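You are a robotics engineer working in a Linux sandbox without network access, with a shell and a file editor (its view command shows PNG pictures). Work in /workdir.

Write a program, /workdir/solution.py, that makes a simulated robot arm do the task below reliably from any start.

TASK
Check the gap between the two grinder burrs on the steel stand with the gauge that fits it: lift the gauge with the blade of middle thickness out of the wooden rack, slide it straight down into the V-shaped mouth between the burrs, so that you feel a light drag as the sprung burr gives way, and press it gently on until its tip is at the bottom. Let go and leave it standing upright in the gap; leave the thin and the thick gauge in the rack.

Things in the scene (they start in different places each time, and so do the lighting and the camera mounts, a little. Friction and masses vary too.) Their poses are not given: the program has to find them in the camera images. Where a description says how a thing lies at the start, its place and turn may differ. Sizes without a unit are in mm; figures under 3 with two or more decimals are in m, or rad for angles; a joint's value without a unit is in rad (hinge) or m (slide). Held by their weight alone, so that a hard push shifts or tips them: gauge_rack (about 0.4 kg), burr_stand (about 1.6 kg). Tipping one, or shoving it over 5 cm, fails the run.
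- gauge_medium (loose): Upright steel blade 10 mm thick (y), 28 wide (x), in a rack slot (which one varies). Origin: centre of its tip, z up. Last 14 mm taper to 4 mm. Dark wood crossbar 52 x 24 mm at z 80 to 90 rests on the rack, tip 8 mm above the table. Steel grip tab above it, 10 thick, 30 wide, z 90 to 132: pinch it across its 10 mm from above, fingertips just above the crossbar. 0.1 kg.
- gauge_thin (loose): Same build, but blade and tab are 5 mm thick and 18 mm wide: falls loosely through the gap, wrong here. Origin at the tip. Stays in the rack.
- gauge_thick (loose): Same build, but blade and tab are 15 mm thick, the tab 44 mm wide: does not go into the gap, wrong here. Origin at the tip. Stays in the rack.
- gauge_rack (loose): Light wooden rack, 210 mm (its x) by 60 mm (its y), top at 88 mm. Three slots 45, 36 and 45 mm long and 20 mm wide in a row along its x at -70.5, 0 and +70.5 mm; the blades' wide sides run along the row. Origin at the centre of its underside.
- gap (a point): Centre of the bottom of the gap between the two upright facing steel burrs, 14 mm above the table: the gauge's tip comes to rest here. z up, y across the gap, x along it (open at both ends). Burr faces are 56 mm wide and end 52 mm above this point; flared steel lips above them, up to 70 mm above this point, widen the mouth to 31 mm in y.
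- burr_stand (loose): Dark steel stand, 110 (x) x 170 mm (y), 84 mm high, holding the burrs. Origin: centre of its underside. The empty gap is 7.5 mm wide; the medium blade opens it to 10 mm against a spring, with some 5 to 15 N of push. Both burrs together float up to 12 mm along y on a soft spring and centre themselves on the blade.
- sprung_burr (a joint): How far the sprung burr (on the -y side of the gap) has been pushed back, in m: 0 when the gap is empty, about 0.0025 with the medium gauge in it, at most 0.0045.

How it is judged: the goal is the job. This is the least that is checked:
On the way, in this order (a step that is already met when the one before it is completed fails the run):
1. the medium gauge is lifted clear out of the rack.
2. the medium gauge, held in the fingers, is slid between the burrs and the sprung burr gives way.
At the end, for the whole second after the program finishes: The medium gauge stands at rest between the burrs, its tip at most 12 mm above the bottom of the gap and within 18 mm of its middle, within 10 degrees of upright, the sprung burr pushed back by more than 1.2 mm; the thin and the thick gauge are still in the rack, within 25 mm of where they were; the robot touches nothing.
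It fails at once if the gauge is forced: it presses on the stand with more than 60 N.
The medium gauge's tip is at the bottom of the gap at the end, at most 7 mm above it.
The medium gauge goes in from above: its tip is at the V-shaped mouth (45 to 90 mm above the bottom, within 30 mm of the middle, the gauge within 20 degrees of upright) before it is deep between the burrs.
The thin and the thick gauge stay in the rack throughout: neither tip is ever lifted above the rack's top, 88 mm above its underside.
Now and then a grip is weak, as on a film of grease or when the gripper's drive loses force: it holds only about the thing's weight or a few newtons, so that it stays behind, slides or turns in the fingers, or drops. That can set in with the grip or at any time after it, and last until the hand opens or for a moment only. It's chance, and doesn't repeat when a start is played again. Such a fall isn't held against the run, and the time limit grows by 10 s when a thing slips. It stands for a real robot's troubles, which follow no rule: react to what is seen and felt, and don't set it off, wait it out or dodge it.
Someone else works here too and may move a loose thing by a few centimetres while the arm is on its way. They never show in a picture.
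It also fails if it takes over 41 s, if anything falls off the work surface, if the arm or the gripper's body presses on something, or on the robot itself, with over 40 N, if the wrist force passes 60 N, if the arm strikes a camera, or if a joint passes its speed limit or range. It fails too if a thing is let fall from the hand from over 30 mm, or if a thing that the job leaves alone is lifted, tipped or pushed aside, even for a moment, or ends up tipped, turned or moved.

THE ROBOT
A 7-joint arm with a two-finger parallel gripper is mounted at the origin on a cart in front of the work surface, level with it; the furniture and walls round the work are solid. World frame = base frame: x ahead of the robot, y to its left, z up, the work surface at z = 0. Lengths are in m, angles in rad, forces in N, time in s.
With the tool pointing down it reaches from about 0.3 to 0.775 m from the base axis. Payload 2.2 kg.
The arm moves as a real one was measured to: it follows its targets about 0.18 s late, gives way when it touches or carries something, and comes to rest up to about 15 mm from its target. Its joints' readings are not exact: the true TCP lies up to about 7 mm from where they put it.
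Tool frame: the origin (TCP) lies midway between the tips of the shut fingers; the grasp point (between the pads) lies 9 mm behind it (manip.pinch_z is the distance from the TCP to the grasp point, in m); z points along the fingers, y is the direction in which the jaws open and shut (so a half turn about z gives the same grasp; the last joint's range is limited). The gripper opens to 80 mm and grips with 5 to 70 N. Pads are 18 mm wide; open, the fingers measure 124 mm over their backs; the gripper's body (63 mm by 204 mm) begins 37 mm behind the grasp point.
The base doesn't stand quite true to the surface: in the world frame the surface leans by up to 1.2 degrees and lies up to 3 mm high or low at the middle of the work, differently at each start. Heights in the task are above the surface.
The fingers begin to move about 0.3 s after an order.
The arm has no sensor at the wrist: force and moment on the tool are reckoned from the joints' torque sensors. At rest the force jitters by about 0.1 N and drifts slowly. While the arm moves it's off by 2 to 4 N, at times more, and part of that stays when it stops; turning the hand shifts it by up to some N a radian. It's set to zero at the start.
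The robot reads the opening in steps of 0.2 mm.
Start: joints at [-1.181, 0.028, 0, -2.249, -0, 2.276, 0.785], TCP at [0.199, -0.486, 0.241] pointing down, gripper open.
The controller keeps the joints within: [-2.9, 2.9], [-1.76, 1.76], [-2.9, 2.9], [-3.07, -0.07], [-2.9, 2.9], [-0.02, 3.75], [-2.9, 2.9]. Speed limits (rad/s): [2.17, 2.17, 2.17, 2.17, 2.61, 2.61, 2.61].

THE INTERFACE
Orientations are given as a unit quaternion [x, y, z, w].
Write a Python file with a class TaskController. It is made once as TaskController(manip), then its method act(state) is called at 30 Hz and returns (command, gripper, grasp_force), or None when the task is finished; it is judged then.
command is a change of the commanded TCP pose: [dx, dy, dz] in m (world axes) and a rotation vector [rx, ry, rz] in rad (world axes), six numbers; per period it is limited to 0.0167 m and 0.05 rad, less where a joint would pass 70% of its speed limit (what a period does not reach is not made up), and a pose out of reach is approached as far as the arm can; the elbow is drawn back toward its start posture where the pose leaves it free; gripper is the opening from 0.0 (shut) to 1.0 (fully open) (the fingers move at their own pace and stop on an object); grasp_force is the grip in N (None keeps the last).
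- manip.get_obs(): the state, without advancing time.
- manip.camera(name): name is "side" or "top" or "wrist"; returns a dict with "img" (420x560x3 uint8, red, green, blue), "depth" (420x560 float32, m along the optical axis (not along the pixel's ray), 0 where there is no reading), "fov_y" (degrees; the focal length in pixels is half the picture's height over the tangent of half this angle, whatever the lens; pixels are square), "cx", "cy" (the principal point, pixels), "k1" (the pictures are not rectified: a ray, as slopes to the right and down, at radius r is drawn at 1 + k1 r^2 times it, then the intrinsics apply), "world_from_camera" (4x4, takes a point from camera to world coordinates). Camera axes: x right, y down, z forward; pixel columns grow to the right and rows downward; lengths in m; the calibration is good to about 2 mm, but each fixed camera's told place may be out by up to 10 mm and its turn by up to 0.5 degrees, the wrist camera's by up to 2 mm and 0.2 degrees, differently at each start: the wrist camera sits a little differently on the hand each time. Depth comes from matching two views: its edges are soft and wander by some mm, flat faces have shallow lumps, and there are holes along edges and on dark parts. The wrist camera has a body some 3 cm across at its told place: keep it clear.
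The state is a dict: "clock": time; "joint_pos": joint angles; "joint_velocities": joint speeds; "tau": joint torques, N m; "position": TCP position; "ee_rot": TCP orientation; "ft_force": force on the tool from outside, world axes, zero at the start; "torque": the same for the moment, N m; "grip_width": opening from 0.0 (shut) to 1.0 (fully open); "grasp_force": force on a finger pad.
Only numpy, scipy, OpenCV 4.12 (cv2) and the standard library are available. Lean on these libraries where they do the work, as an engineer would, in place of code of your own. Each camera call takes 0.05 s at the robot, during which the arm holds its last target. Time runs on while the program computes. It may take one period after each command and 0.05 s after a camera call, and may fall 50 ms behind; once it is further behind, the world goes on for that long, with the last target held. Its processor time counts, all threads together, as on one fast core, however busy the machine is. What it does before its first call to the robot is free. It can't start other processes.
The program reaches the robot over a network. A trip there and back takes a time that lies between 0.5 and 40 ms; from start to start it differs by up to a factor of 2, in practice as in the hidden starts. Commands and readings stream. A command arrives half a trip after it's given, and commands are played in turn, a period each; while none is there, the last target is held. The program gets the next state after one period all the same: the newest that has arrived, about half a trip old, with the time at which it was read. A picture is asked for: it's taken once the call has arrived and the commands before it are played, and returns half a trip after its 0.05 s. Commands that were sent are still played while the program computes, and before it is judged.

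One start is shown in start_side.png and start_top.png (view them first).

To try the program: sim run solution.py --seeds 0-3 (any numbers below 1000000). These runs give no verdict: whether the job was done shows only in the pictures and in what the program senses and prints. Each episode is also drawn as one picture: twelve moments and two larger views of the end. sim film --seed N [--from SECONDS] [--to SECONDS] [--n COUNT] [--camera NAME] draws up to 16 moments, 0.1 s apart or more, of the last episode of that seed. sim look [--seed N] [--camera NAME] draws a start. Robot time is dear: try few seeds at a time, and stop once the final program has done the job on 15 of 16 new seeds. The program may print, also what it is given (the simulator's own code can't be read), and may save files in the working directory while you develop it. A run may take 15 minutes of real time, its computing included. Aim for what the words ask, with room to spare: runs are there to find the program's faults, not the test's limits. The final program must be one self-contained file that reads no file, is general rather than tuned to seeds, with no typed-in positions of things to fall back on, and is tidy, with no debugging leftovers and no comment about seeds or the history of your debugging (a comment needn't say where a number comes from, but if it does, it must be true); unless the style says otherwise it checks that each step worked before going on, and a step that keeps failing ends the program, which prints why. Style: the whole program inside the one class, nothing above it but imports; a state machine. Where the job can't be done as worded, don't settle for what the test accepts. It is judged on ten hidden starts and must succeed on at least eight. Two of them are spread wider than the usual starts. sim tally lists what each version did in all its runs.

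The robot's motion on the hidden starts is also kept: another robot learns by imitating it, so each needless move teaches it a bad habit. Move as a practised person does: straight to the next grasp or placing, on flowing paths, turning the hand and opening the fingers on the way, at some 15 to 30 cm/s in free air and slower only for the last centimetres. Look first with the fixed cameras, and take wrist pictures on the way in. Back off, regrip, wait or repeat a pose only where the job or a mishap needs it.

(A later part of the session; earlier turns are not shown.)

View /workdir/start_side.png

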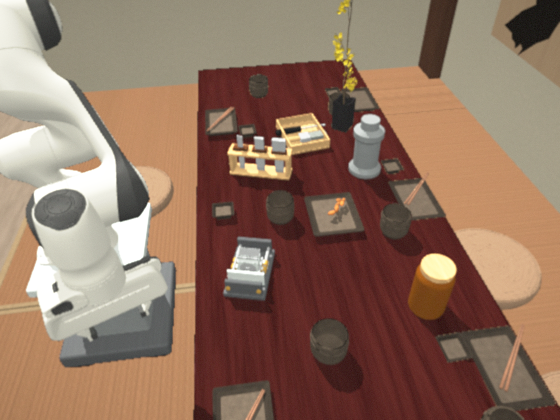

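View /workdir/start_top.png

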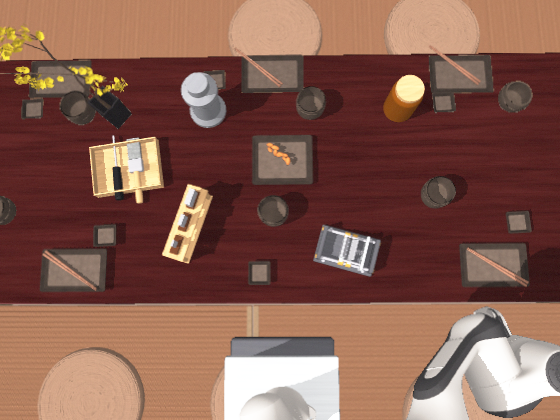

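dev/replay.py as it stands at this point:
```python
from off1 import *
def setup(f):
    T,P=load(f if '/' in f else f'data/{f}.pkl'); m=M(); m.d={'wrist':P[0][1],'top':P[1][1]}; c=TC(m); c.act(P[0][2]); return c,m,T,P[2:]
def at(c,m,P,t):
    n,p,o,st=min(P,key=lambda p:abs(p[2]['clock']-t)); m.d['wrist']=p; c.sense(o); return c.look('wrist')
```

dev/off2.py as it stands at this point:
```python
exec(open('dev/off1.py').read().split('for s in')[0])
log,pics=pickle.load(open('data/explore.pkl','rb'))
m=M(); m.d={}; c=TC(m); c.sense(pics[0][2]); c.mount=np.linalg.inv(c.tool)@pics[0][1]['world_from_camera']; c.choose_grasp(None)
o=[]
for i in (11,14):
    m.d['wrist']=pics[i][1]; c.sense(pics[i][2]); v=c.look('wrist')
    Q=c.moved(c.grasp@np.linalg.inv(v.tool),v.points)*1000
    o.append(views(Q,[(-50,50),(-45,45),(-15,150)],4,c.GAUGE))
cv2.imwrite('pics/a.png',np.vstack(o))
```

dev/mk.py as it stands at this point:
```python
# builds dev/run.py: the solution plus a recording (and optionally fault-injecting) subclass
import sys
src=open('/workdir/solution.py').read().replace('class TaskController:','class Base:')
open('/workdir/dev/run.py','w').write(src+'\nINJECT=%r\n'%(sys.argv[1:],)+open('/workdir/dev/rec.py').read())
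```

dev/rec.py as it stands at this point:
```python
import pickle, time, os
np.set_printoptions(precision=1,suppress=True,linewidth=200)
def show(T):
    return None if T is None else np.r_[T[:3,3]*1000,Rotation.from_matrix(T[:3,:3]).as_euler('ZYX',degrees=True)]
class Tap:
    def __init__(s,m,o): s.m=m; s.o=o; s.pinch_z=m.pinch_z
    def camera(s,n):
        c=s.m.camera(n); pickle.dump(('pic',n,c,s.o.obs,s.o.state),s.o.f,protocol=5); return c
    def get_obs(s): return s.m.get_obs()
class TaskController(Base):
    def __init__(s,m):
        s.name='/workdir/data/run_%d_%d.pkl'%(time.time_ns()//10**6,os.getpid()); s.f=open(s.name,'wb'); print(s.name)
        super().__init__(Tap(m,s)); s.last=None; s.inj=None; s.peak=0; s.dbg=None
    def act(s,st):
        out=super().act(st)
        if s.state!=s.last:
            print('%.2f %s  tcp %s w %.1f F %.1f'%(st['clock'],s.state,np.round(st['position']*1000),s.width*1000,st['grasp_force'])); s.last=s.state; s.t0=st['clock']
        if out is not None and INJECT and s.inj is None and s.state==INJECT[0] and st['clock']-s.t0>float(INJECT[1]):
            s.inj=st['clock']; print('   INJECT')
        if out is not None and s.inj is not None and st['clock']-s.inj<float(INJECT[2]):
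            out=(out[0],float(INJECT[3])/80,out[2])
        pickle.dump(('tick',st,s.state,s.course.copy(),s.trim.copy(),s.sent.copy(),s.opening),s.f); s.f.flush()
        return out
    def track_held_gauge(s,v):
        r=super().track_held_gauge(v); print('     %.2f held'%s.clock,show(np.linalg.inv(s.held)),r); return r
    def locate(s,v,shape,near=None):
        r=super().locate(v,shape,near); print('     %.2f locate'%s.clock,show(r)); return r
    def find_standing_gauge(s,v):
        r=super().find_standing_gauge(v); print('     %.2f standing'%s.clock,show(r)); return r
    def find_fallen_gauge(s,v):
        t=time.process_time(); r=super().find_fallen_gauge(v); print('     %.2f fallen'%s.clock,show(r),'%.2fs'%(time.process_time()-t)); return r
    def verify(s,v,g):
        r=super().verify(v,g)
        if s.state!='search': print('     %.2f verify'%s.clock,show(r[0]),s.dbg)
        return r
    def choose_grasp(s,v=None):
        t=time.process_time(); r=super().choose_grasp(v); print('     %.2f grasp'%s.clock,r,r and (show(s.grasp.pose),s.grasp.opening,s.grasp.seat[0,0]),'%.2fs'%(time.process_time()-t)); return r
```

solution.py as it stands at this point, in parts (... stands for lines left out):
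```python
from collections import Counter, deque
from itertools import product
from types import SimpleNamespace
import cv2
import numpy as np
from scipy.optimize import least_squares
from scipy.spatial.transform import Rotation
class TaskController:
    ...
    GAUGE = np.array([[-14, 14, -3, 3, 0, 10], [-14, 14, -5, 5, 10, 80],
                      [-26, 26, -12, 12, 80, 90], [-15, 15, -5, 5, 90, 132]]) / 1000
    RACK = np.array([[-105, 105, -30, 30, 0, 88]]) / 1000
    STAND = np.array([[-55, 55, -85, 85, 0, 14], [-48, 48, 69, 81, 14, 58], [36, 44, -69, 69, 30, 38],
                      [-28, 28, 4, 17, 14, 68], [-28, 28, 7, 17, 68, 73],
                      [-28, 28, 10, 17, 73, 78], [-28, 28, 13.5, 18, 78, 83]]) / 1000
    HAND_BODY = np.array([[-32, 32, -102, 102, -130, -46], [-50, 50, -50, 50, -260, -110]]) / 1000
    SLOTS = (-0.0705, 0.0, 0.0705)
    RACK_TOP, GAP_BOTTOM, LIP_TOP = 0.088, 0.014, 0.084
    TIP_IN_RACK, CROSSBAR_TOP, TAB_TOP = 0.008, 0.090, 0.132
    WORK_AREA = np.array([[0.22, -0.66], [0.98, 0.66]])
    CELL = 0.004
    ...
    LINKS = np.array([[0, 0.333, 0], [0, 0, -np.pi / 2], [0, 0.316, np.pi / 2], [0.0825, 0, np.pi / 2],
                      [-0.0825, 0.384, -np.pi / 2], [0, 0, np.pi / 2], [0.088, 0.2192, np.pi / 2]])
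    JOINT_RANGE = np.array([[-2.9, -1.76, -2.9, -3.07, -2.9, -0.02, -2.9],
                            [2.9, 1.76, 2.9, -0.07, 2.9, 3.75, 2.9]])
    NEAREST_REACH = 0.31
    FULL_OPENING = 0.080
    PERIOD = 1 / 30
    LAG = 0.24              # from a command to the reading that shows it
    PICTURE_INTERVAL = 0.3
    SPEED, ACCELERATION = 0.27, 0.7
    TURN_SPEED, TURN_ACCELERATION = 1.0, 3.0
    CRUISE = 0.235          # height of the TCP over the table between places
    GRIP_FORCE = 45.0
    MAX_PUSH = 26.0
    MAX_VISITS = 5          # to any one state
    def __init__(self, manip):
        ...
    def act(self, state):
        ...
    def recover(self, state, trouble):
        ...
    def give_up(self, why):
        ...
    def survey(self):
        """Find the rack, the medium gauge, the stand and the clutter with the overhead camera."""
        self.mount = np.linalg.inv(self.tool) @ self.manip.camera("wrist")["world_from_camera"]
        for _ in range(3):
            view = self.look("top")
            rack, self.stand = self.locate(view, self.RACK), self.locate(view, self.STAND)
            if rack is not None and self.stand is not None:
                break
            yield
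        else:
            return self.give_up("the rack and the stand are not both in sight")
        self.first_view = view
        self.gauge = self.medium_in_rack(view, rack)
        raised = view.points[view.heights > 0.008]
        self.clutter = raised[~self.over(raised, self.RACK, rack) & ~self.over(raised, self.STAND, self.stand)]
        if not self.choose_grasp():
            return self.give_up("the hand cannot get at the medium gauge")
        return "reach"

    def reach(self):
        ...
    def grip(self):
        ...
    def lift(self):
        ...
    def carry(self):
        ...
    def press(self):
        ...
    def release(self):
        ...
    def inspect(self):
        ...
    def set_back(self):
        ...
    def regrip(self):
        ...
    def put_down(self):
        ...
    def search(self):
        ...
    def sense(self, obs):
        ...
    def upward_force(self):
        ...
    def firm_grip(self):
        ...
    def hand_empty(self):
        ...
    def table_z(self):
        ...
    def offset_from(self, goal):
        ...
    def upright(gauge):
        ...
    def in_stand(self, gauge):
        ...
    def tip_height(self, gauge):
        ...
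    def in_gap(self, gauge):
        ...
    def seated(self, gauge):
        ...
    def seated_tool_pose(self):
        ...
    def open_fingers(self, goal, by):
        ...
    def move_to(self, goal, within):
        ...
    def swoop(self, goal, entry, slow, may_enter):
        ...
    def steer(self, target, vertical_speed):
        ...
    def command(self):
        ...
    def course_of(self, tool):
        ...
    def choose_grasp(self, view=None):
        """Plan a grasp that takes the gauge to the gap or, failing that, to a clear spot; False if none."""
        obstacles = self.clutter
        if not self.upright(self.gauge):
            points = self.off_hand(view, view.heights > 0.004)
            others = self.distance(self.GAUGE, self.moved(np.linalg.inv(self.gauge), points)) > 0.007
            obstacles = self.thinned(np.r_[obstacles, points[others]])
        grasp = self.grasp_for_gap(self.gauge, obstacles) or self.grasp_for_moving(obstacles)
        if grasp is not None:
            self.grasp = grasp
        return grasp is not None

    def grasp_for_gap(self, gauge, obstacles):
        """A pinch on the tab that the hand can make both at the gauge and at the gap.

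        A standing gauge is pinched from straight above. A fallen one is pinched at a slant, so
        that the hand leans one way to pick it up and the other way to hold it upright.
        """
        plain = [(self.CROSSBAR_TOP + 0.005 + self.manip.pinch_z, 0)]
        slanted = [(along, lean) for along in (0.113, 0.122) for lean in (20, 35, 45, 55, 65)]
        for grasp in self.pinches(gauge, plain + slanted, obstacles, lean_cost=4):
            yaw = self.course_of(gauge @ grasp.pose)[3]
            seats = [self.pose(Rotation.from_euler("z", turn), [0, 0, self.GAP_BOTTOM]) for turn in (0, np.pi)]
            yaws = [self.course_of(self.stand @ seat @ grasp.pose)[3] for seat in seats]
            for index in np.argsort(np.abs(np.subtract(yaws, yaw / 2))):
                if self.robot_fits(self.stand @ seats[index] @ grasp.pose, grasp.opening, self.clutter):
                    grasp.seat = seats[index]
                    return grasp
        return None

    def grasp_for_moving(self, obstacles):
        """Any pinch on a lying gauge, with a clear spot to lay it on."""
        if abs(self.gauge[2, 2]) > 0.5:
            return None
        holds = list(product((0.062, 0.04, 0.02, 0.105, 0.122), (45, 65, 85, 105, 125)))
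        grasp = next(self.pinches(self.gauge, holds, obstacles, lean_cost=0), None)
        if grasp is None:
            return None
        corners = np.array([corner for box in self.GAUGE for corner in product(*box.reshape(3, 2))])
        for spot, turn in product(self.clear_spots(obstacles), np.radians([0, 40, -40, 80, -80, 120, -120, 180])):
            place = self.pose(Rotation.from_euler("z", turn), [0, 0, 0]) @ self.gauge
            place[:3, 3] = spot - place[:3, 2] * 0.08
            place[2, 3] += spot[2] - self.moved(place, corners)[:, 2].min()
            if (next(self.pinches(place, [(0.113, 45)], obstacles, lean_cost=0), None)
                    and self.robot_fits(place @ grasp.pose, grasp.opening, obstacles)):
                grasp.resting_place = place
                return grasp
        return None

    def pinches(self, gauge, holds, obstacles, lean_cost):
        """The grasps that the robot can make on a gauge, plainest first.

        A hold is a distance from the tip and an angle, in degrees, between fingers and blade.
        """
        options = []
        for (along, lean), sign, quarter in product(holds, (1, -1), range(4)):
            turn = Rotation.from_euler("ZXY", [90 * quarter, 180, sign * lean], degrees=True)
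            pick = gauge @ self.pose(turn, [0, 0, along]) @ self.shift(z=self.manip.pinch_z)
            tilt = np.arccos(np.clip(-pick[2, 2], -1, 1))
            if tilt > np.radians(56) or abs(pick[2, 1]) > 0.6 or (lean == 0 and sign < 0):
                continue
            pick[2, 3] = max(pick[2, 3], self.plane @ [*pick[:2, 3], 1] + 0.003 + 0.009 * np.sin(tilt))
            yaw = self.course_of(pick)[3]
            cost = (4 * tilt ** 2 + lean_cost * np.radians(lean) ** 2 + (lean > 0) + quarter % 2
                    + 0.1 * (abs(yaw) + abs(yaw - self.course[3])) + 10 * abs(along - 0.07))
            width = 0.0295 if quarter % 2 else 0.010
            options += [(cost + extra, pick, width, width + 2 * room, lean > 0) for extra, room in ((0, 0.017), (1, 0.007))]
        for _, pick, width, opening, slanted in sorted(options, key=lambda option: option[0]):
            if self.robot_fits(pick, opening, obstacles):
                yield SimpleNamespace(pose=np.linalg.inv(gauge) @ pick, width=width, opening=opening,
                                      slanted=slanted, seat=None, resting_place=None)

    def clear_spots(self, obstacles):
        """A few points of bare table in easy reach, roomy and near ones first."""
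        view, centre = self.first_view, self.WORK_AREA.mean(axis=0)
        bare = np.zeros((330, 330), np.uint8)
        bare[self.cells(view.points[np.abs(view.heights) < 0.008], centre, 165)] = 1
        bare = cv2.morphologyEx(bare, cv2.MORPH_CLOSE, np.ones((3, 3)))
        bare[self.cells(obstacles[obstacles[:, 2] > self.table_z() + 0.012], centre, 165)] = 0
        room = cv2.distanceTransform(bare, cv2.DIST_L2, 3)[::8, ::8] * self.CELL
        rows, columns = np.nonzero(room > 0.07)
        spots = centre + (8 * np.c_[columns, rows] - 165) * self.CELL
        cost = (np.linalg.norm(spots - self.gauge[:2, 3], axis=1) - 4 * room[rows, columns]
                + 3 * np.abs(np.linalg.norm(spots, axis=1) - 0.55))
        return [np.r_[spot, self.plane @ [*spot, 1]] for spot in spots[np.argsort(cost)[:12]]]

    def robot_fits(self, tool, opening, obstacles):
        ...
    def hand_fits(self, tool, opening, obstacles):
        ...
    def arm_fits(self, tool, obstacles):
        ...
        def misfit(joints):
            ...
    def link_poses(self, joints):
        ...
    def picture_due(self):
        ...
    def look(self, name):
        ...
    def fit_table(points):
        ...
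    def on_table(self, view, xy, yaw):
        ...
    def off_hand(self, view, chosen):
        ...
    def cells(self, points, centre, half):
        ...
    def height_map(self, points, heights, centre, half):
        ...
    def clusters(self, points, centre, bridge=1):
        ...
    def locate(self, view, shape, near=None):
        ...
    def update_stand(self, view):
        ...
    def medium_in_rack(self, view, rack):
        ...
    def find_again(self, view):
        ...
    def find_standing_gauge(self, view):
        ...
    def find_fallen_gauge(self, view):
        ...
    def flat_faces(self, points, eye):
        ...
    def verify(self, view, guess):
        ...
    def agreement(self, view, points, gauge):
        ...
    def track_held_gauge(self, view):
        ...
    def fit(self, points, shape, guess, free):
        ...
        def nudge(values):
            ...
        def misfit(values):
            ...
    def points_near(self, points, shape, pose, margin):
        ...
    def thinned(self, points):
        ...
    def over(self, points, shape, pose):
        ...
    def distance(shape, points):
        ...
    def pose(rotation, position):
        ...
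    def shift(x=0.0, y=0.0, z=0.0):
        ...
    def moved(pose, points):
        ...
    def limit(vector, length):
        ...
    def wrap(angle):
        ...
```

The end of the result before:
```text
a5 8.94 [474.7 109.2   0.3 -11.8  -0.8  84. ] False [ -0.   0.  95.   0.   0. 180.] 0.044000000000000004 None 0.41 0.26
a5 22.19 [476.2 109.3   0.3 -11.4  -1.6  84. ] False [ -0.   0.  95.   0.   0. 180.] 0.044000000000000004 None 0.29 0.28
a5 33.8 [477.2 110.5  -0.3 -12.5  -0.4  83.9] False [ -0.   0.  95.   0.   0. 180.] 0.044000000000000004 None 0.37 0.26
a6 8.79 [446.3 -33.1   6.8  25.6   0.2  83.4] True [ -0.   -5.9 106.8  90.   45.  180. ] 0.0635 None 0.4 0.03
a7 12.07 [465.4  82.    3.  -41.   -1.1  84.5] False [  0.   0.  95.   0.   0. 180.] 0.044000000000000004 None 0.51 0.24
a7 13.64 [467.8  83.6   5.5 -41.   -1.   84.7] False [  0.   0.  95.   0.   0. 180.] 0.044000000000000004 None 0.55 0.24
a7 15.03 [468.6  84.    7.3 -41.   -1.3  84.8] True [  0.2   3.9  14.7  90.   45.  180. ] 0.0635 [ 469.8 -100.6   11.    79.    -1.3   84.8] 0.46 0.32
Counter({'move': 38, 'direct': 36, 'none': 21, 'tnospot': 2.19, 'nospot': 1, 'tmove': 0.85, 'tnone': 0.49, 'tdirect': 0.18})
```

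```bash
cd /workdir; cat > dev/ed.py <<'E'
s=open('/workdir/solution.py').read()
def between(a,b,new):
    global s
    i=s.index(a); j=s.index(b,i); s=s[:i]+new+s[j:]
def rep(a,b):
    global s
    assert s.count(a)==1,(a,s.count(a)); s=s.replace(a,b)
def save(): open('/workdir/solution.py','w').write(s)
E
python3 - <<'E'
exec(open('dev/ed.py').read())
rep('''        plain = [(self.CROSSBAR_TOP + 0.005 + self.manip.pinch_z, 0)]
        slanted = [(along, lean) for along in (0.113, 0.122) for lean in (20, 35, 45, 55, 65)]
        for grasp in self.pinches(gauge, plain + slanted, obstacles, lean_cost=4):
''','''        holds = (self.holds([self.CROSSBAR_TOP + 0.005 + self.manip.pinch_z], [0])
                 + self.holds([0.113, 0.122], [20, 35, 45, 55, 65]))
        for grasp in self.pinches(gauge, holds, obstacles, lean_cost=4):
''')
rep('''        holds = list(product((0.062, 0.04, 0.02, 0.105, 0.122), (45, 65, 85, 105, 125)))
''','''        holds = self.holds([0.062, 0.04, 0.02, 0.105, 0.122], [45, 65, 85, 105, 125])
        holds += [(self.pose(Rotation.from_euler("XY", [side, lean], degrees=True), [end, 0, 0.085]), 0.010)
                  for end in (-0.026, 0.026) for side in (-90, 90) for lean in (0, 25, -25, 180, 155, -155)]
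''')
rep("self.pinches(place, [(0.113, 45)], obstacles","self.pinches(place, self.holds([0.113], [45]), obstacles")
between('    def pinches(','    def clear_spots','''    def holds(self, places, leans):
        """Pinches on blade or tab: the pose of the grasp point on the gauge, and the width pinched.

        Places are distances from the tip; leans are degrees between the fingers and the blade.
        """
        return [(self.pose(Rotation.from_euler("ZXY", [90 * quarter, 180, lean], degrees=True), [0, 0, place]),
                 0.029 if quarter % 2 else 0.010)
                for place, quarter, lean in product(places, range(4), np.union1d(leans, np.negative(leans)))]

    def pinches(self, gauge, holds, obstacles, lean_cost):
        """The grasps among the holds that the robot can make on a gauge, plainest first."""
        options = []
        for hold, width in holds:
            pick = gauge @ hold @ self.shift(z=self.manip.pinch_z)
            tilt, lean = np.arccos(np.clip([-pick[2, 2], -hold[2, 2]], -1, 1))
            if tilt > np.radians(56) or abs(pick[2, 1]) > 0.6:
                continue
            pick[2, 3] = max(pick[2, 3], self.plane @ [*pick[:2, 3], 1] + 0.003 + 0.009 * np.sin(tilt))
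            yaw, slanted = self.course_of(pick)[3], lean > 0.1
            cost = (4 * tilt ** 2 + lean_cost * lean ** 2 + slanted + 50 * width + 0.1 * abs(yaw)
                    + 0.1 * abs(yaw - self.course[3]) + 40 * np.linalg.norm(hold[:3, 3] - [0, 0, 0.07]))
            options += [(cost + extra, pick, width, width + 2 * room, slanted) for extra, room in ((0, 0.017), (1, 0.007))]
        for _, pick, width, opening, slanted in sorted(options, key=lambda option: option[0]):
            if self.robot_fits(pick, opening, obstacles):
                yield SimpleNamespace(pose=np.linalg.inv(gauge) @ pick, width=width, opening=opening,
                                      slanted=slanted, seat=None, resting_place=None)

''')
save()
E
cd dev; sed -i "s/ else 'nospot' if .* else 'none'/ else 'none'/" t4.py; OMP_NUM_THREADS=1 python3 t4.py
cat > t5.py <<'E'
from replay import *
o=[]
for f,t in (('a5',8.94),('a7',13.64)):
    c,m,T,P=setup(f); v=at(c,m,P,t); c.update_stand(v); g=c.find_fallen_gauge(v)
    pts=c.off_hand(v,v.heights>.004); oth=c.distance(c.GAUGE,c.moved(np.linalg.inv(g),pts))>.007
    Q=np.r_[pts[oth],c.clutter]; F=c.on_table(v,g[:2,3],np.arctan2(g[1,0],g[0,0]))
    o.append(views(c.moved(np.linalg.inv(F),Q)*1000,[(-140,140),(-220,100),(-5,120)],2))
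cv2.imwrite('pics/a.png',np.vstack(o))
E
python3 t5.py
```

View /workdir/pics/a.png

```text
a5 8.94 [474.7 109.2   0.3 -11.8  -0.8  84. ] True [ 26.   -8.6  85.  180.    0.  -90. ] 0.044000000000000004 [440.4 147.2   1.  108.2  -0.8  84. ] 0.33 0.14
a5 22.19 [476.2 109.3   0.3 -11.4  -1.6  84. ] True [ 26.   -8.8  85.  180.    0.  -90. ] 0.044000000000000004 [414.2 242.    0.3  28.6  -1.6  84. ] 0.23 0.37
a5 33.8 [477.2 110.5  -0.3 -12.5  -0.4  83.9] True [ 26.   -8.1  85.1 180.    0.  -90. ] 0.044000000000000004 [469.3 249.6  -0.1 -12.5  -0.4  83.9] 0.3 0.32
a6 8.79 [446.3 -33.1   6.8  25.6   0.2  83.4] True [ -0.   -5.9 106.8  90.   45.  180. ] 0.063 None 0.3 0.02
a7 12.07 [465.4  82.    3.  -41.   -1.1  84.5] False [  0.   0.  95.   0.   0. 180.] 0.044000000000000004 None 0.4 0.22
a7 13.64 [467.8  83.6   5.5 -41.   -1.   84.7] True [-26.   -8.4  85.    0.    0.   90. ] 0.044000000000000004 [497.9 -54.    9.   39.   -1.   84.7] 0.44 0.1
a7 15.03 [468.6  84.    7.3 -41.   -1.3  84.8] True [-26.   -8.4  85.    0.    0.   90. ] 0.044000000000000004 [498.  -53.9  11.   39.   -1.3  84.8] 0.35 0.14
Counter({'move': 52, 'direct': 36, 'none': 8, 'tmove': 0.34, 'tnone': 0.26, 'tdirect': 0.14})
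```

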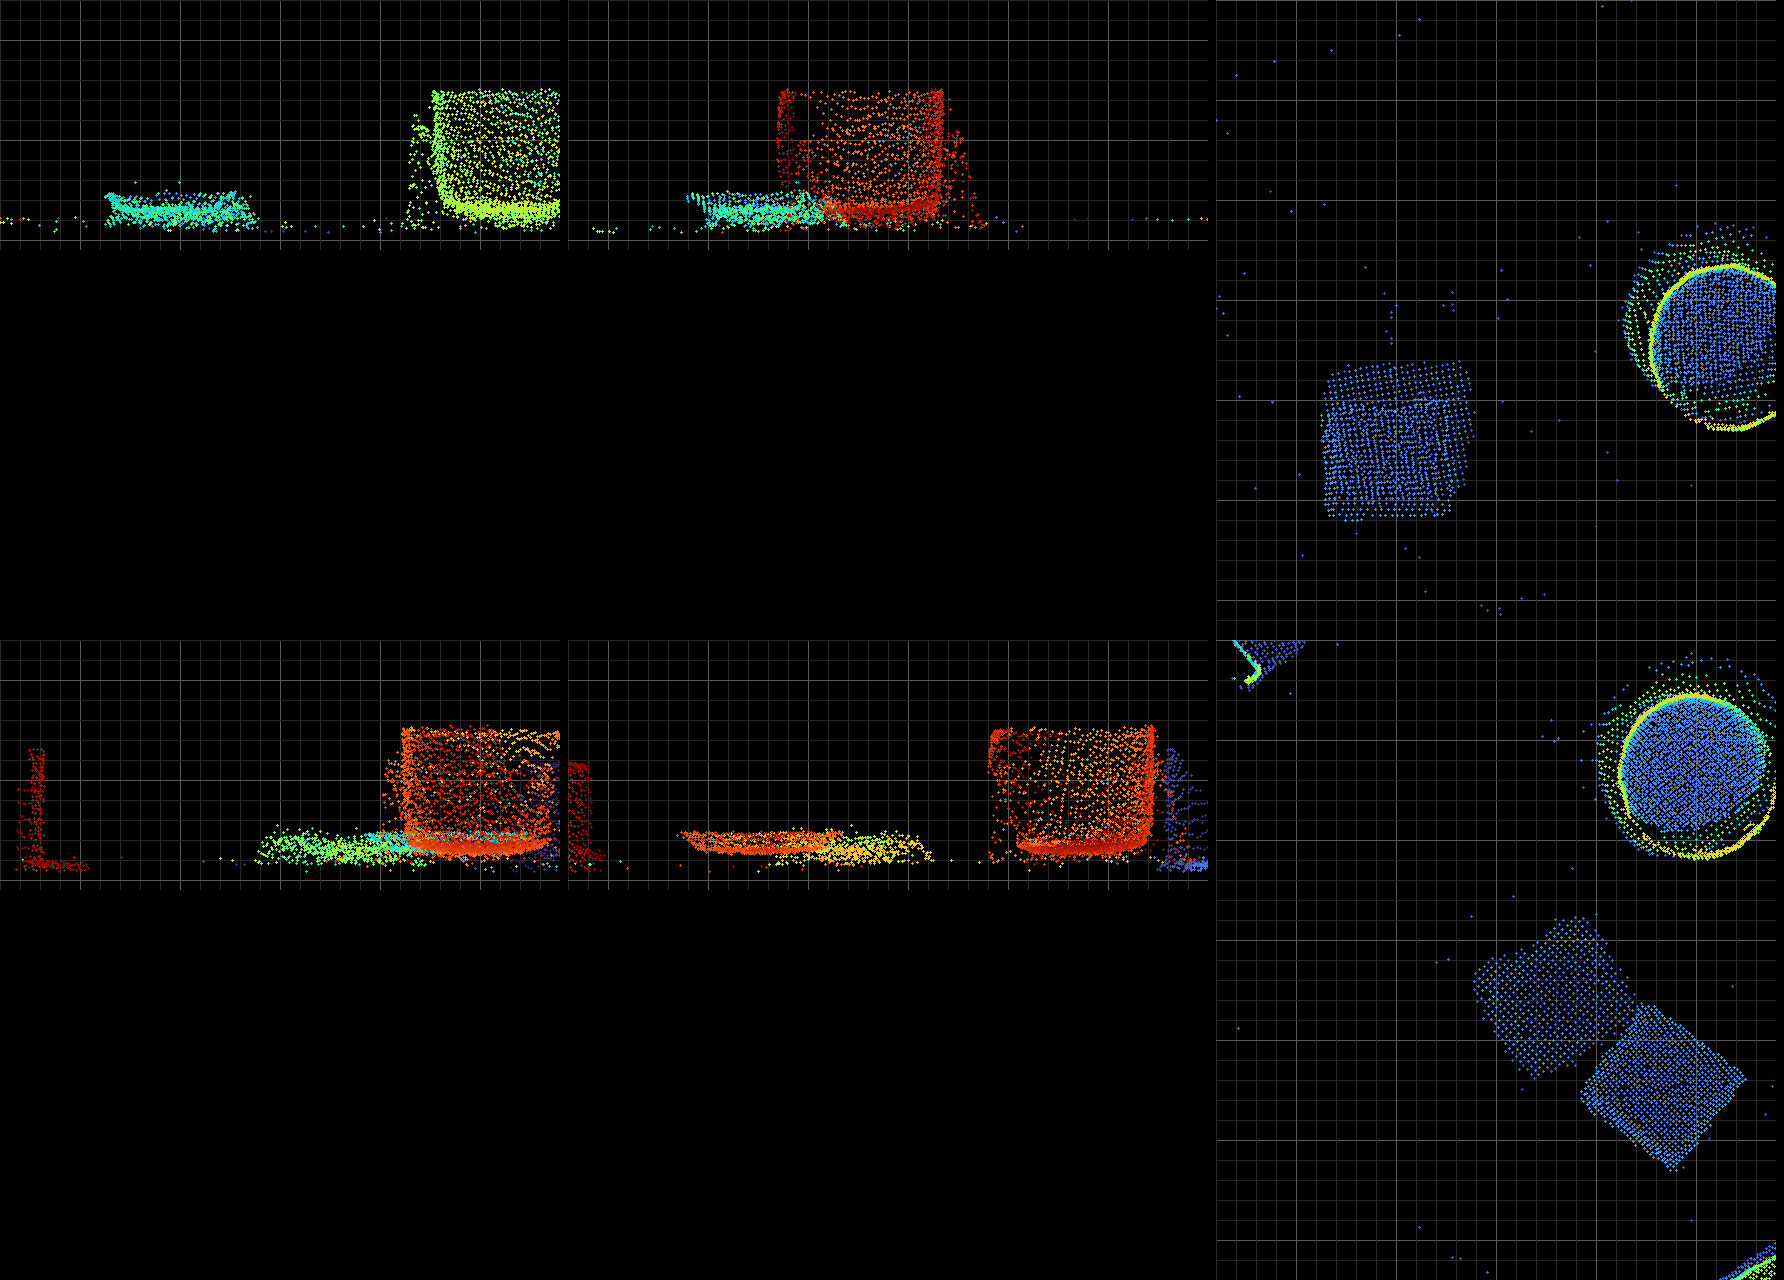

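```bash
cd /workdir; python3 - <<'E'
exec(open('dev/ed.py').read())
rep('''        obstacles = self.clutter
        if not self.upright(self.gauge):
            points = self.off_hand(view, view.heights > 0.004)
            others = self.distance(self.GAUGE, self.moved(np.linalg.inv(self.gauge), points)) > 0.007
            obstacles = self.thinned(np.r_[obstacles, points[others]])
''','''        obstacles = self.clutter if self.upright(self.gauge) else self.things_around(view)
''')
rep('''    def grasp_for_gap''','''    def things_around(self, view):
        """Points on everything but the gauge: from a wrist picture, and outside it from the first picture."""
        centre, points = self.WORK_AREA.mean(axis=0), self.off_hand(view, view.heights > -0.01)
        covered = self.height_map(points, np.ones(len(points)), centre, 165)
        covered = cv2.morphologyEx(covered, cv2.MORPH_CLOSE, np.ones((3, 3)))
        earlier = self.first_view.points[self.first_view.heights > 0.01]
        points = self.off_hand(view, view.heights > 0.004)
        others = self.distance(self.GAUGE, self.moved(np.linalg.inv(self.gauge), points)) > 0.007
        return self.thinned(np.r_[points[others], earlier[covered[self.cells(earlier, centre, 165)] == 0]])

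    def grasp_for_gap''')
rep("view.points[view.heights > 0.008]","view.points[view.heights > 0.01]")
save()
r=open('dev/rec.py').read()
r=r.replace("pickle.dump(('pic',n,c,s.o.obs,s.o.state),s.o.f,protocol=5)","pickle.dump(('pic',n,dict(c,img=c['img'][::2,::2].copy(),depth=(np.minimum(c['depth'],3)*20000).astype(np.uint16)),s.o.obs,s.o.state),s.o.f,protocol=5)")
r=r.replace("s.grasp.seat[0,0]","show(s.grasp.resting_place)")
r=r.replace("        if s.state!='search': print('     %.2f verify'","        if s.state!='search' and r[0] is None: print('     %.2f verify'")
open('dev/rec.py','w').write(r)
r=open('dev/lib.py').read()
r=r.replace("            (T if","            if r[0]=='pic' and r[2]['depth'].dtype==np.uint16: r[2]['depth']=r[2]['depth'].astype(np.float32)/20000; r[2]['img']=cv2.resize(r[2]['img'],None,fx=2,fy=2)\n            (T if")
open('dev/lib.py','w').write(r)
E
cat > dev/go.sh <<'E'
#!/bin/bash
# usage: go.sh tag seeds [inject args]
cd /workdir; tag=$1; seeds=$2; shift 2; python3 dev/mk.py "$@"; sim run dev/run.py --seeds $seeds > dev/$tag.log
python3 - $tag <<'P'
import re,os,sys
t=open(f'/workdir/dev/{sys.argv[1]}.log').read()
for b in re.split(r'(?=^seed \d+:)',t,flags=re.M):
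    m=re.match(r'seed (\d+):',b); f=re.search(r'/workdir/data/run_\S+',b)
    if m and f: os.rename(f.group(0),f'/workdir/data/{sys.argv[1]}{m.group(1)}.pkl')
P
E
chmod +x dev/go.sh; (cd dev; OMP_NUM_THREADS=1 python3 t4.py | head -7); dev/go.sh b 4-7 carry 0.7 0.3 18; grep -v -e ' held ' -e ' locate ' dev/b.log
```

```text
a5 8.94 [474.7 109.2   0.3 -11.8  -0.8  84. ] True [ 26.   -8.6  85.  180.    0.  -90. ] 0.044000000000000004 [468.4 249.9   0.3 -11.8  -0.8  84. ] 0.34 0.34
a5 22.19 [476.2 109.3   0.3 -11.4  -1.6  84. ] True [ 26.   -8.8  85.  180.    0.  -90. ] 0.044000000000000004 [414.2 242.    0.3  28.6  -1.6  84. ] 0.24 0.33
a5 33.8 [477.2 110.5  -0.3 -12.5  -0.4  83.9] True [ 26.   -8.1  85.1 180.    0.  -90. ] 0.044000000000000004 [469.3 249.6  -0.1 -12.5  -0.4  83.9] 0.29 0.26
a6 8.79 [446.3 -33.1   6.8  25.6   0.2  83.4] True [ -0.   -5.9 106.8  90.   45.  180. ] 0.063 None 0.31 0.03
a7 12.07 [465.4  82.    3.  -41.   -1.1  84.5] True [-26.   -8.3  85.1   0.    0.   90. ] 0.044000000000000004 [498.  -54.    6.2  39.   -1.1  84.5] 0.44 0.1
a7 13.64 [467.8  83.6   5.5 -41.   -1.   84.7] True [-26.   -8.4  85.    0.    0.   90. ] 0.044000000000000004 [497.9 -54.    9.   39.   -1.   84.7] 0.44 0.17
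a7 15.03 [468.6  84.    7.3 -41.   -1.3  84.8] True [-26.   -8.4  85.    0.    0.   90. ] 0.044000000000000004 [498.  -53.9  11.   39.   -1.3  84.8] 0.35 0.14
seed 4: ran (39.73 s, 5.5 s of it while the program computed)
  peaks (forces smoothed over 0.04 s; joint_speed as a share of its limit): {'wrist_N': 2.88, 'joint_speed': 0.66}
  printed:
    /workdir/data/run_1799218460713_1781.pkl
         0.00 grasp True (array([ -0.,   0.,  95.,   0.,   0., 180.]), 0.044000000000000004, None) 0.01s
    0.00 reach  tcp [ 200. -486.  242.] w 80.0 F 0.0
         2.89 standing [388.5 213.   11.5  -8.2  -0.3  -0.8]
         2.89 grasp True (array([  0.,   0.,  95.,   0.,   0., 180.]), 0.044000000000000004, None) 0.02s
         3.19 standing [389.4 214.3  12.1  -8.3  -0.3  -0.6]
         3.49 standing [389.6 216.   11.9  -8.9  -0.4  -0.4]
         3.79 standing [388.9 217.2  11.7  -6.3  -0.3  -0.3]
    4.16 grip  tcp [388. 217. 121.] w 43.9 F 0.0
    4.89 lift  tcp [389. 219. 106.] w 9.7 F 45.0
    5.56 carry  tcp [394. 221. 157.] w 9.7 F 45.0
       INJECT
    7.1 s, carry: the gauge is gone from the fingers.
    7.06 search  tcp [438. -75. 240.] w 7.3 F 0.0
         8.59 standing None
         8.59 fallen [413.4 -62.7   8.5  87.4   1.3  83.7] 0.22s
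         8.59 grasp False False 0.29s
         10.32 standing None
         10.32 fallen [414.  -61.4   9.   85.3  -0.   83.8] 0.35s
         10.32 grasp False False 0.29s
         12.77 standing None
         12.77 fallen [412.9 -63.4   7.9  86.9   0.8  83.9] 0.32s
         12.77 grasp False False 0.27s
         14.46 standing None
         14.46 fallen [414.1 -61.6   9.   85.9   1.1  83.6] 0.33s
         14.46 grasp True (array([-29.8,  -5.5,  85.3, 155. ,   0. , -90. ]), 0.044000000000000004, array([ 467.3, -377.5,   15.2,  -94.1,    1.1,   83.6])) 0.23s
    14.46 reach  tcp [377.   1. 279.] w 43.9 F 0.0
    24.5 s, reach: the fingers did not get round the tab.
    24.48 search  tcp [495. -90.  32.] w 43.9 F 0.0
         25.61 standing None
         25.61 fallen [414.6 -58.6   6.4  86.5  -0.1  83.7] 0.44s
         25.61 grasp False False 0.27s
         29.62 standing None
         29.62 fallen [412.8 -65.8   7.6  85.8   1.   84.1] 0.24s
         29.62 grasp False False 0.28s
         33.63 standing None
         33.63 fallen [411.9 -64.3   6.   85.8   1.1  84. ] 0.36s
         33.63 grasp False False 0.26s
         37.63 standing None
         37.63 fallen [411.6 -66.8   7.1  87.8   0.6  83.9] 0.35s
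         37.63 grasp False False 0.27s
    37.6 s, search: giving up, the hand cannot get at the gauge.
    37.63 None  tcp [447. -90. 294.] w 55.8 F 0.0
seed 5: ran (34.98 s, 1.07 s of it while the program computed)
  peaks (forces smoothed over 0.04 s; joint_speed as a share of its limit): {'wrist_N': 11.66, 'joint_speed': 0.46}
  printed:
    /workdir/data/run_1799218460657_1780.pkl
         0.00 grasp True (array([ -0.,   0.,  95.,   0.,   0., 180.]), 0.044000000000000004, None) 0.02s
    0.00 reach  tcp [ 200. -486.  242.] w 80.0 F 0.0
         3.38 standing [493.8 319.3  13.  -22.2  -0.8   0.9]
         3.68 standing [493.9 320.3  13.4 -23.   -0.8   1.1]
         3.99 standing [493.8 321.2  13.2 -21.9  -0.8   1.2]
    4.64 grip  tcp [493. 319. 122.] w 43.9 F 0.0
    5.38 lift  tcp [495. 320. 106.] w 9.7 F 46.4
    6.05 carry  tcp [497. 322. 162.] w 9.7 F 46.2
       INJECT
    7.6 s, carry: the gauge dropped.
    7.58 search  tcp [537.   8. 241.] w 4.8 F 0.0
         9.12 standing None
         9.12 fallen [439.7 118.8   3.1   6.4  -1.   83.9] 0.24s
         9.12 grasp True (array([ 26. ,  -8.5,  85. , 180. ,   0. , -90. ]), 0.044000000000000004, array([394.5, 227. ,   4.4,  46.4,  -1. ,  83.9])) 0.23s
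    9.12 reach  tcp [531.  80. 251.] w 43.9 F 0.0
    15.53 grip  tcp [471.  41.  18.] w 43.9 F 0.0
    16.26 lift  tcp [474.  42.   4.] w 9.5 F 45.0
    17.46 put_down  tcp [477.  42. 155.] w 9.5 F 45.0
    20.19 search  tcp [475. 187.   8.] w 9.5 F 45.0
         21.96 standing None
         21.96 fallen [399.6 224.1   5.9  46.2  -1.1  83.8] 0.32s
         21.96 grasp True (array([  0. ,  -7.2, 108. ,  90. ,  55. , 180. ]), 0.063, None) 0.03s
    21.96 reach  tcp [474. 189. 173.] w 43.9 F 0.0
    26.30 grip  tcp [469. 145.  13.] w 63.0 F 0.0
    27.03 lift  tcp [473. 146.   9.] w 29.3 F 44.9
    28.33 carry  tcp [475. 147. 178.] w 29.3 F 44.9
    30.98 press  tcp [ 600. -301.  188.] w 29.3 F 44.9
    32.21 release  tcp [ 599. -306.  119.] w 29.3 F 44.9
    32.72 inspect  tcp [ 600. -307.  121.] w 36.4 F 0.0
         33.58 standing [ 602.  -298.9   10.9   -6.7   -0.6    0.4]
    33.6 s: done, the tip is -0.2 mm above the bottom.
    33.58 None  tcp [ 606. -310.  187.] w 63.0 F 0.0
seed 6: stopped at 51.00 s: out of time (51.0 s, 1.62 s of it while the program computed)
  peaks (forces smoothed over 0.04 s; joint_speed as a share of its limit): {'wrist_N': 2.81, 'joint_speed': 0.65}
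  printed:
    /workdir/data/run_1799218460655_1782.pkl
         0.00 grasp True (array([ -0.,   0.,  95.,   0.,   0., 180.]), 0.044000000000000004, None) 0.01s
    0.00 reach  tcp [ 200. -486.  242.] w 80.0 F 0.0
         2.90 standing [424.2 217.6  15.4   9.3   0.1  -0.4]
         3.20 standing [424.9 219.   15.9   8.9  -0.   -0.3]
         3.50 standing [425.  220.6  15.9   8.8  -0.1  -0.1]
         3.80 standing [424.6 221.6  15.7   7.8  -0.2   0. ]
    4.20 grip  tcp [425. 220. 124.] w 43.9 F 0.0
    4.93 lift  tcp [426. 222. 110.] w 9.7 F 44.9
    5.60 carry  tcp [429. 224. 161.] w 9.7 F 44.9
       INJECT
    7.1 s, carry: the gauge dropped.
    7.13 search  tcp [473. -82. 249.] w 4.1 F 0.0
         8.70 standing None
         8.70 fallen [483.1 -37.4  10.4 -29.4   0.2  83.5] 0.26s
         8.70 grasp True (array([ -0. ,  -6. , 106.8,  90. ,  45. , 180. ]), 0.063, None) 0.03s
    8.70 reach  tcp [458. -16. 260.] w 43.9 F 0.0
    18.7 s, reach: the fingers did not get round the tab.
    18.72 search  tcp [ 425. -130.   33.] w 63.0 F 0.0
         19.92 standing None
         19.92 fallen [475.9 -39.5   4.5 -29.3   0.9  82.7] 0.31s
         19.92 grasp True (array([ -0. ,  -6.2, 106.8,  90. ,  45. , 180. ]), 0.063, None) 0.03s
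    19.92 reach  tcp [ 426. -131.  175.] w 74.9 F 0.0
    29.9 s, reach: the fingers did not get round the tab.
    29.92 search  tcp [ 426. -130.   40.] w 63.0 F 0.0
         31.08 standing None
         31.08 fallen [476.7 -40.2   4.3 -31.1   0.4  82.6] 0.33s
         31.08 grasp True (array([ -0. ,  -6.2, 106.8,  90. ,  45. , 180. ]), 0.063, None) 0.03s
    31.08 reach  tcp [ 428. -133.  175.] w 74.9 F 0.0
    41.1 s, reach: the fingers did not get round the tab.
    41.08 search  tcp [ 423. -129.   46.] w 63.0 F 0.0
         42.15 standing None
         42.15 fallen [476.  -38.8   4.3 -30.2   0.6  82.6] 0.32s
         42.15 grasp True (array([  0. ,  -6.2, 106.8,  90. ,  45. , 180. ]), 0.063, None) 0.03s
    42.15 reach  tcp [ 424. -131.  176.] w 74.9 F 0.0
seed 7: ran (32.82 s, 1.08 s of it while the program computed)
  peaks (forces smoothed over 0.04 s; joint_speed as a share of its limit): {'wrist_N': 8.33, 'joint_speed': 0.66}
  printed:
    /workdir/data/run_1799218460673_1784.pkl
         0.00 grasp True (array([  0.,   0.,  95.,   0.,   0., 180.]), 0.044000000000000004, None) 0.02s
    0.00 reach  tcp [ 200. -486.  242.] w 80.0 F 0.0
         3.06 standing [461.  254.6  14.3  -1.   -1.4   0.3]
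         3.36 standing [461.6 256.   14.8  -1.   -1.5   0.5]
         3.66 standing [461.4 256.5  14.7  -2.1  -1.5   0.7]
         3.96 standing [461.  258.4  14.7  -0.4  -1.5   0.8]
    4.33 grip  tcp [459. 255. 123.] w 43.9 F 0.0
    5.06 lift  tcp [461. 258. 108.] w 9.7 F 45.0
    5.72 carry  tcp [464. 259. 162.] w 9.7 F 45.0
       INJECT
    7.3 s, carry: the gauge dropped.
    7.26 search  tcp [424. -54. 240.] w 4.1 F 0.0
         8.82 standing None
         8.82 fallen [371.2   0.3   4.8 -12.3  -1.4  84.4] 0.34s
         8.82 grasp True (array([-26. ,  -8.4,  85. ,   0. ,   0. ,  90. ]), 0.044000000000000004, array([474.4, -53.6,   9.7,  67.7,  -1.4,  84.4])) 0.11s
    8.82 reach  tcp [433.  13. 247.] w 43.9 F 0.0
    12.23 grip  tcp [323. -72.  17.] w 43.9 F 0.0
    12.97 lift  tcp [326. -72.   5.] w 9.5 F 45.0
    14.17 put_down  tcp [325. -78. 155.] w 9.5 F 45.0
    17.93 search  tcp [ 545. -110.   12.] w 9.5 F 45.0
         19.70 standing None
         19.70 fallen [475.  -59.2   4.   67.6  -0.9  82.9] 0.33s
         19.70 grasp True (array([  0. ,  -6.1, 106.8,  90. ,  45. , 180. ]), 0.063, None) 0.03s
    19.70 reach  tcp [ 546. -111.  176.] w 43.9 F 0.0
    23.61 grip  tcp [ 574. -102.   21.] w 63.0 F 0.0
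    24.31 lift  tcp [ 575. -103.   10.] w 29.6 F 44.3
    25.61 carry  tcp [ 576. -103.  180.] w 29.6 F 44.4
    28.88 press  tcp [ 407. -249.  191.] w 29.6 F 44.4
    30.07 release  tcp [ 411. -250.  122.] w 29.6 F 44.2
    30.57 inspect  tcp [ 412. -251.  122.] w 37.1 F 0.0
         31.44 standing [ 412.3 -246.    13.    -8.3   -1.     0.5]
    31.4 s: done, the tip is -0.6 mm above the bottom.
    31.44 None  tcp [ 421. -252.  186.] w 63.0 F 0.0
seed 4 drawn, picture: /workdir/pics/film_26_4.png
seed 5 drawn, picture: /workdir/pics/film_26_5.png
seed 6 drawn, picture: /workdir/pics/film_26_6.png
seed 7 drawn, picture: /workdir/pics/film_26_7.png
4 run
```

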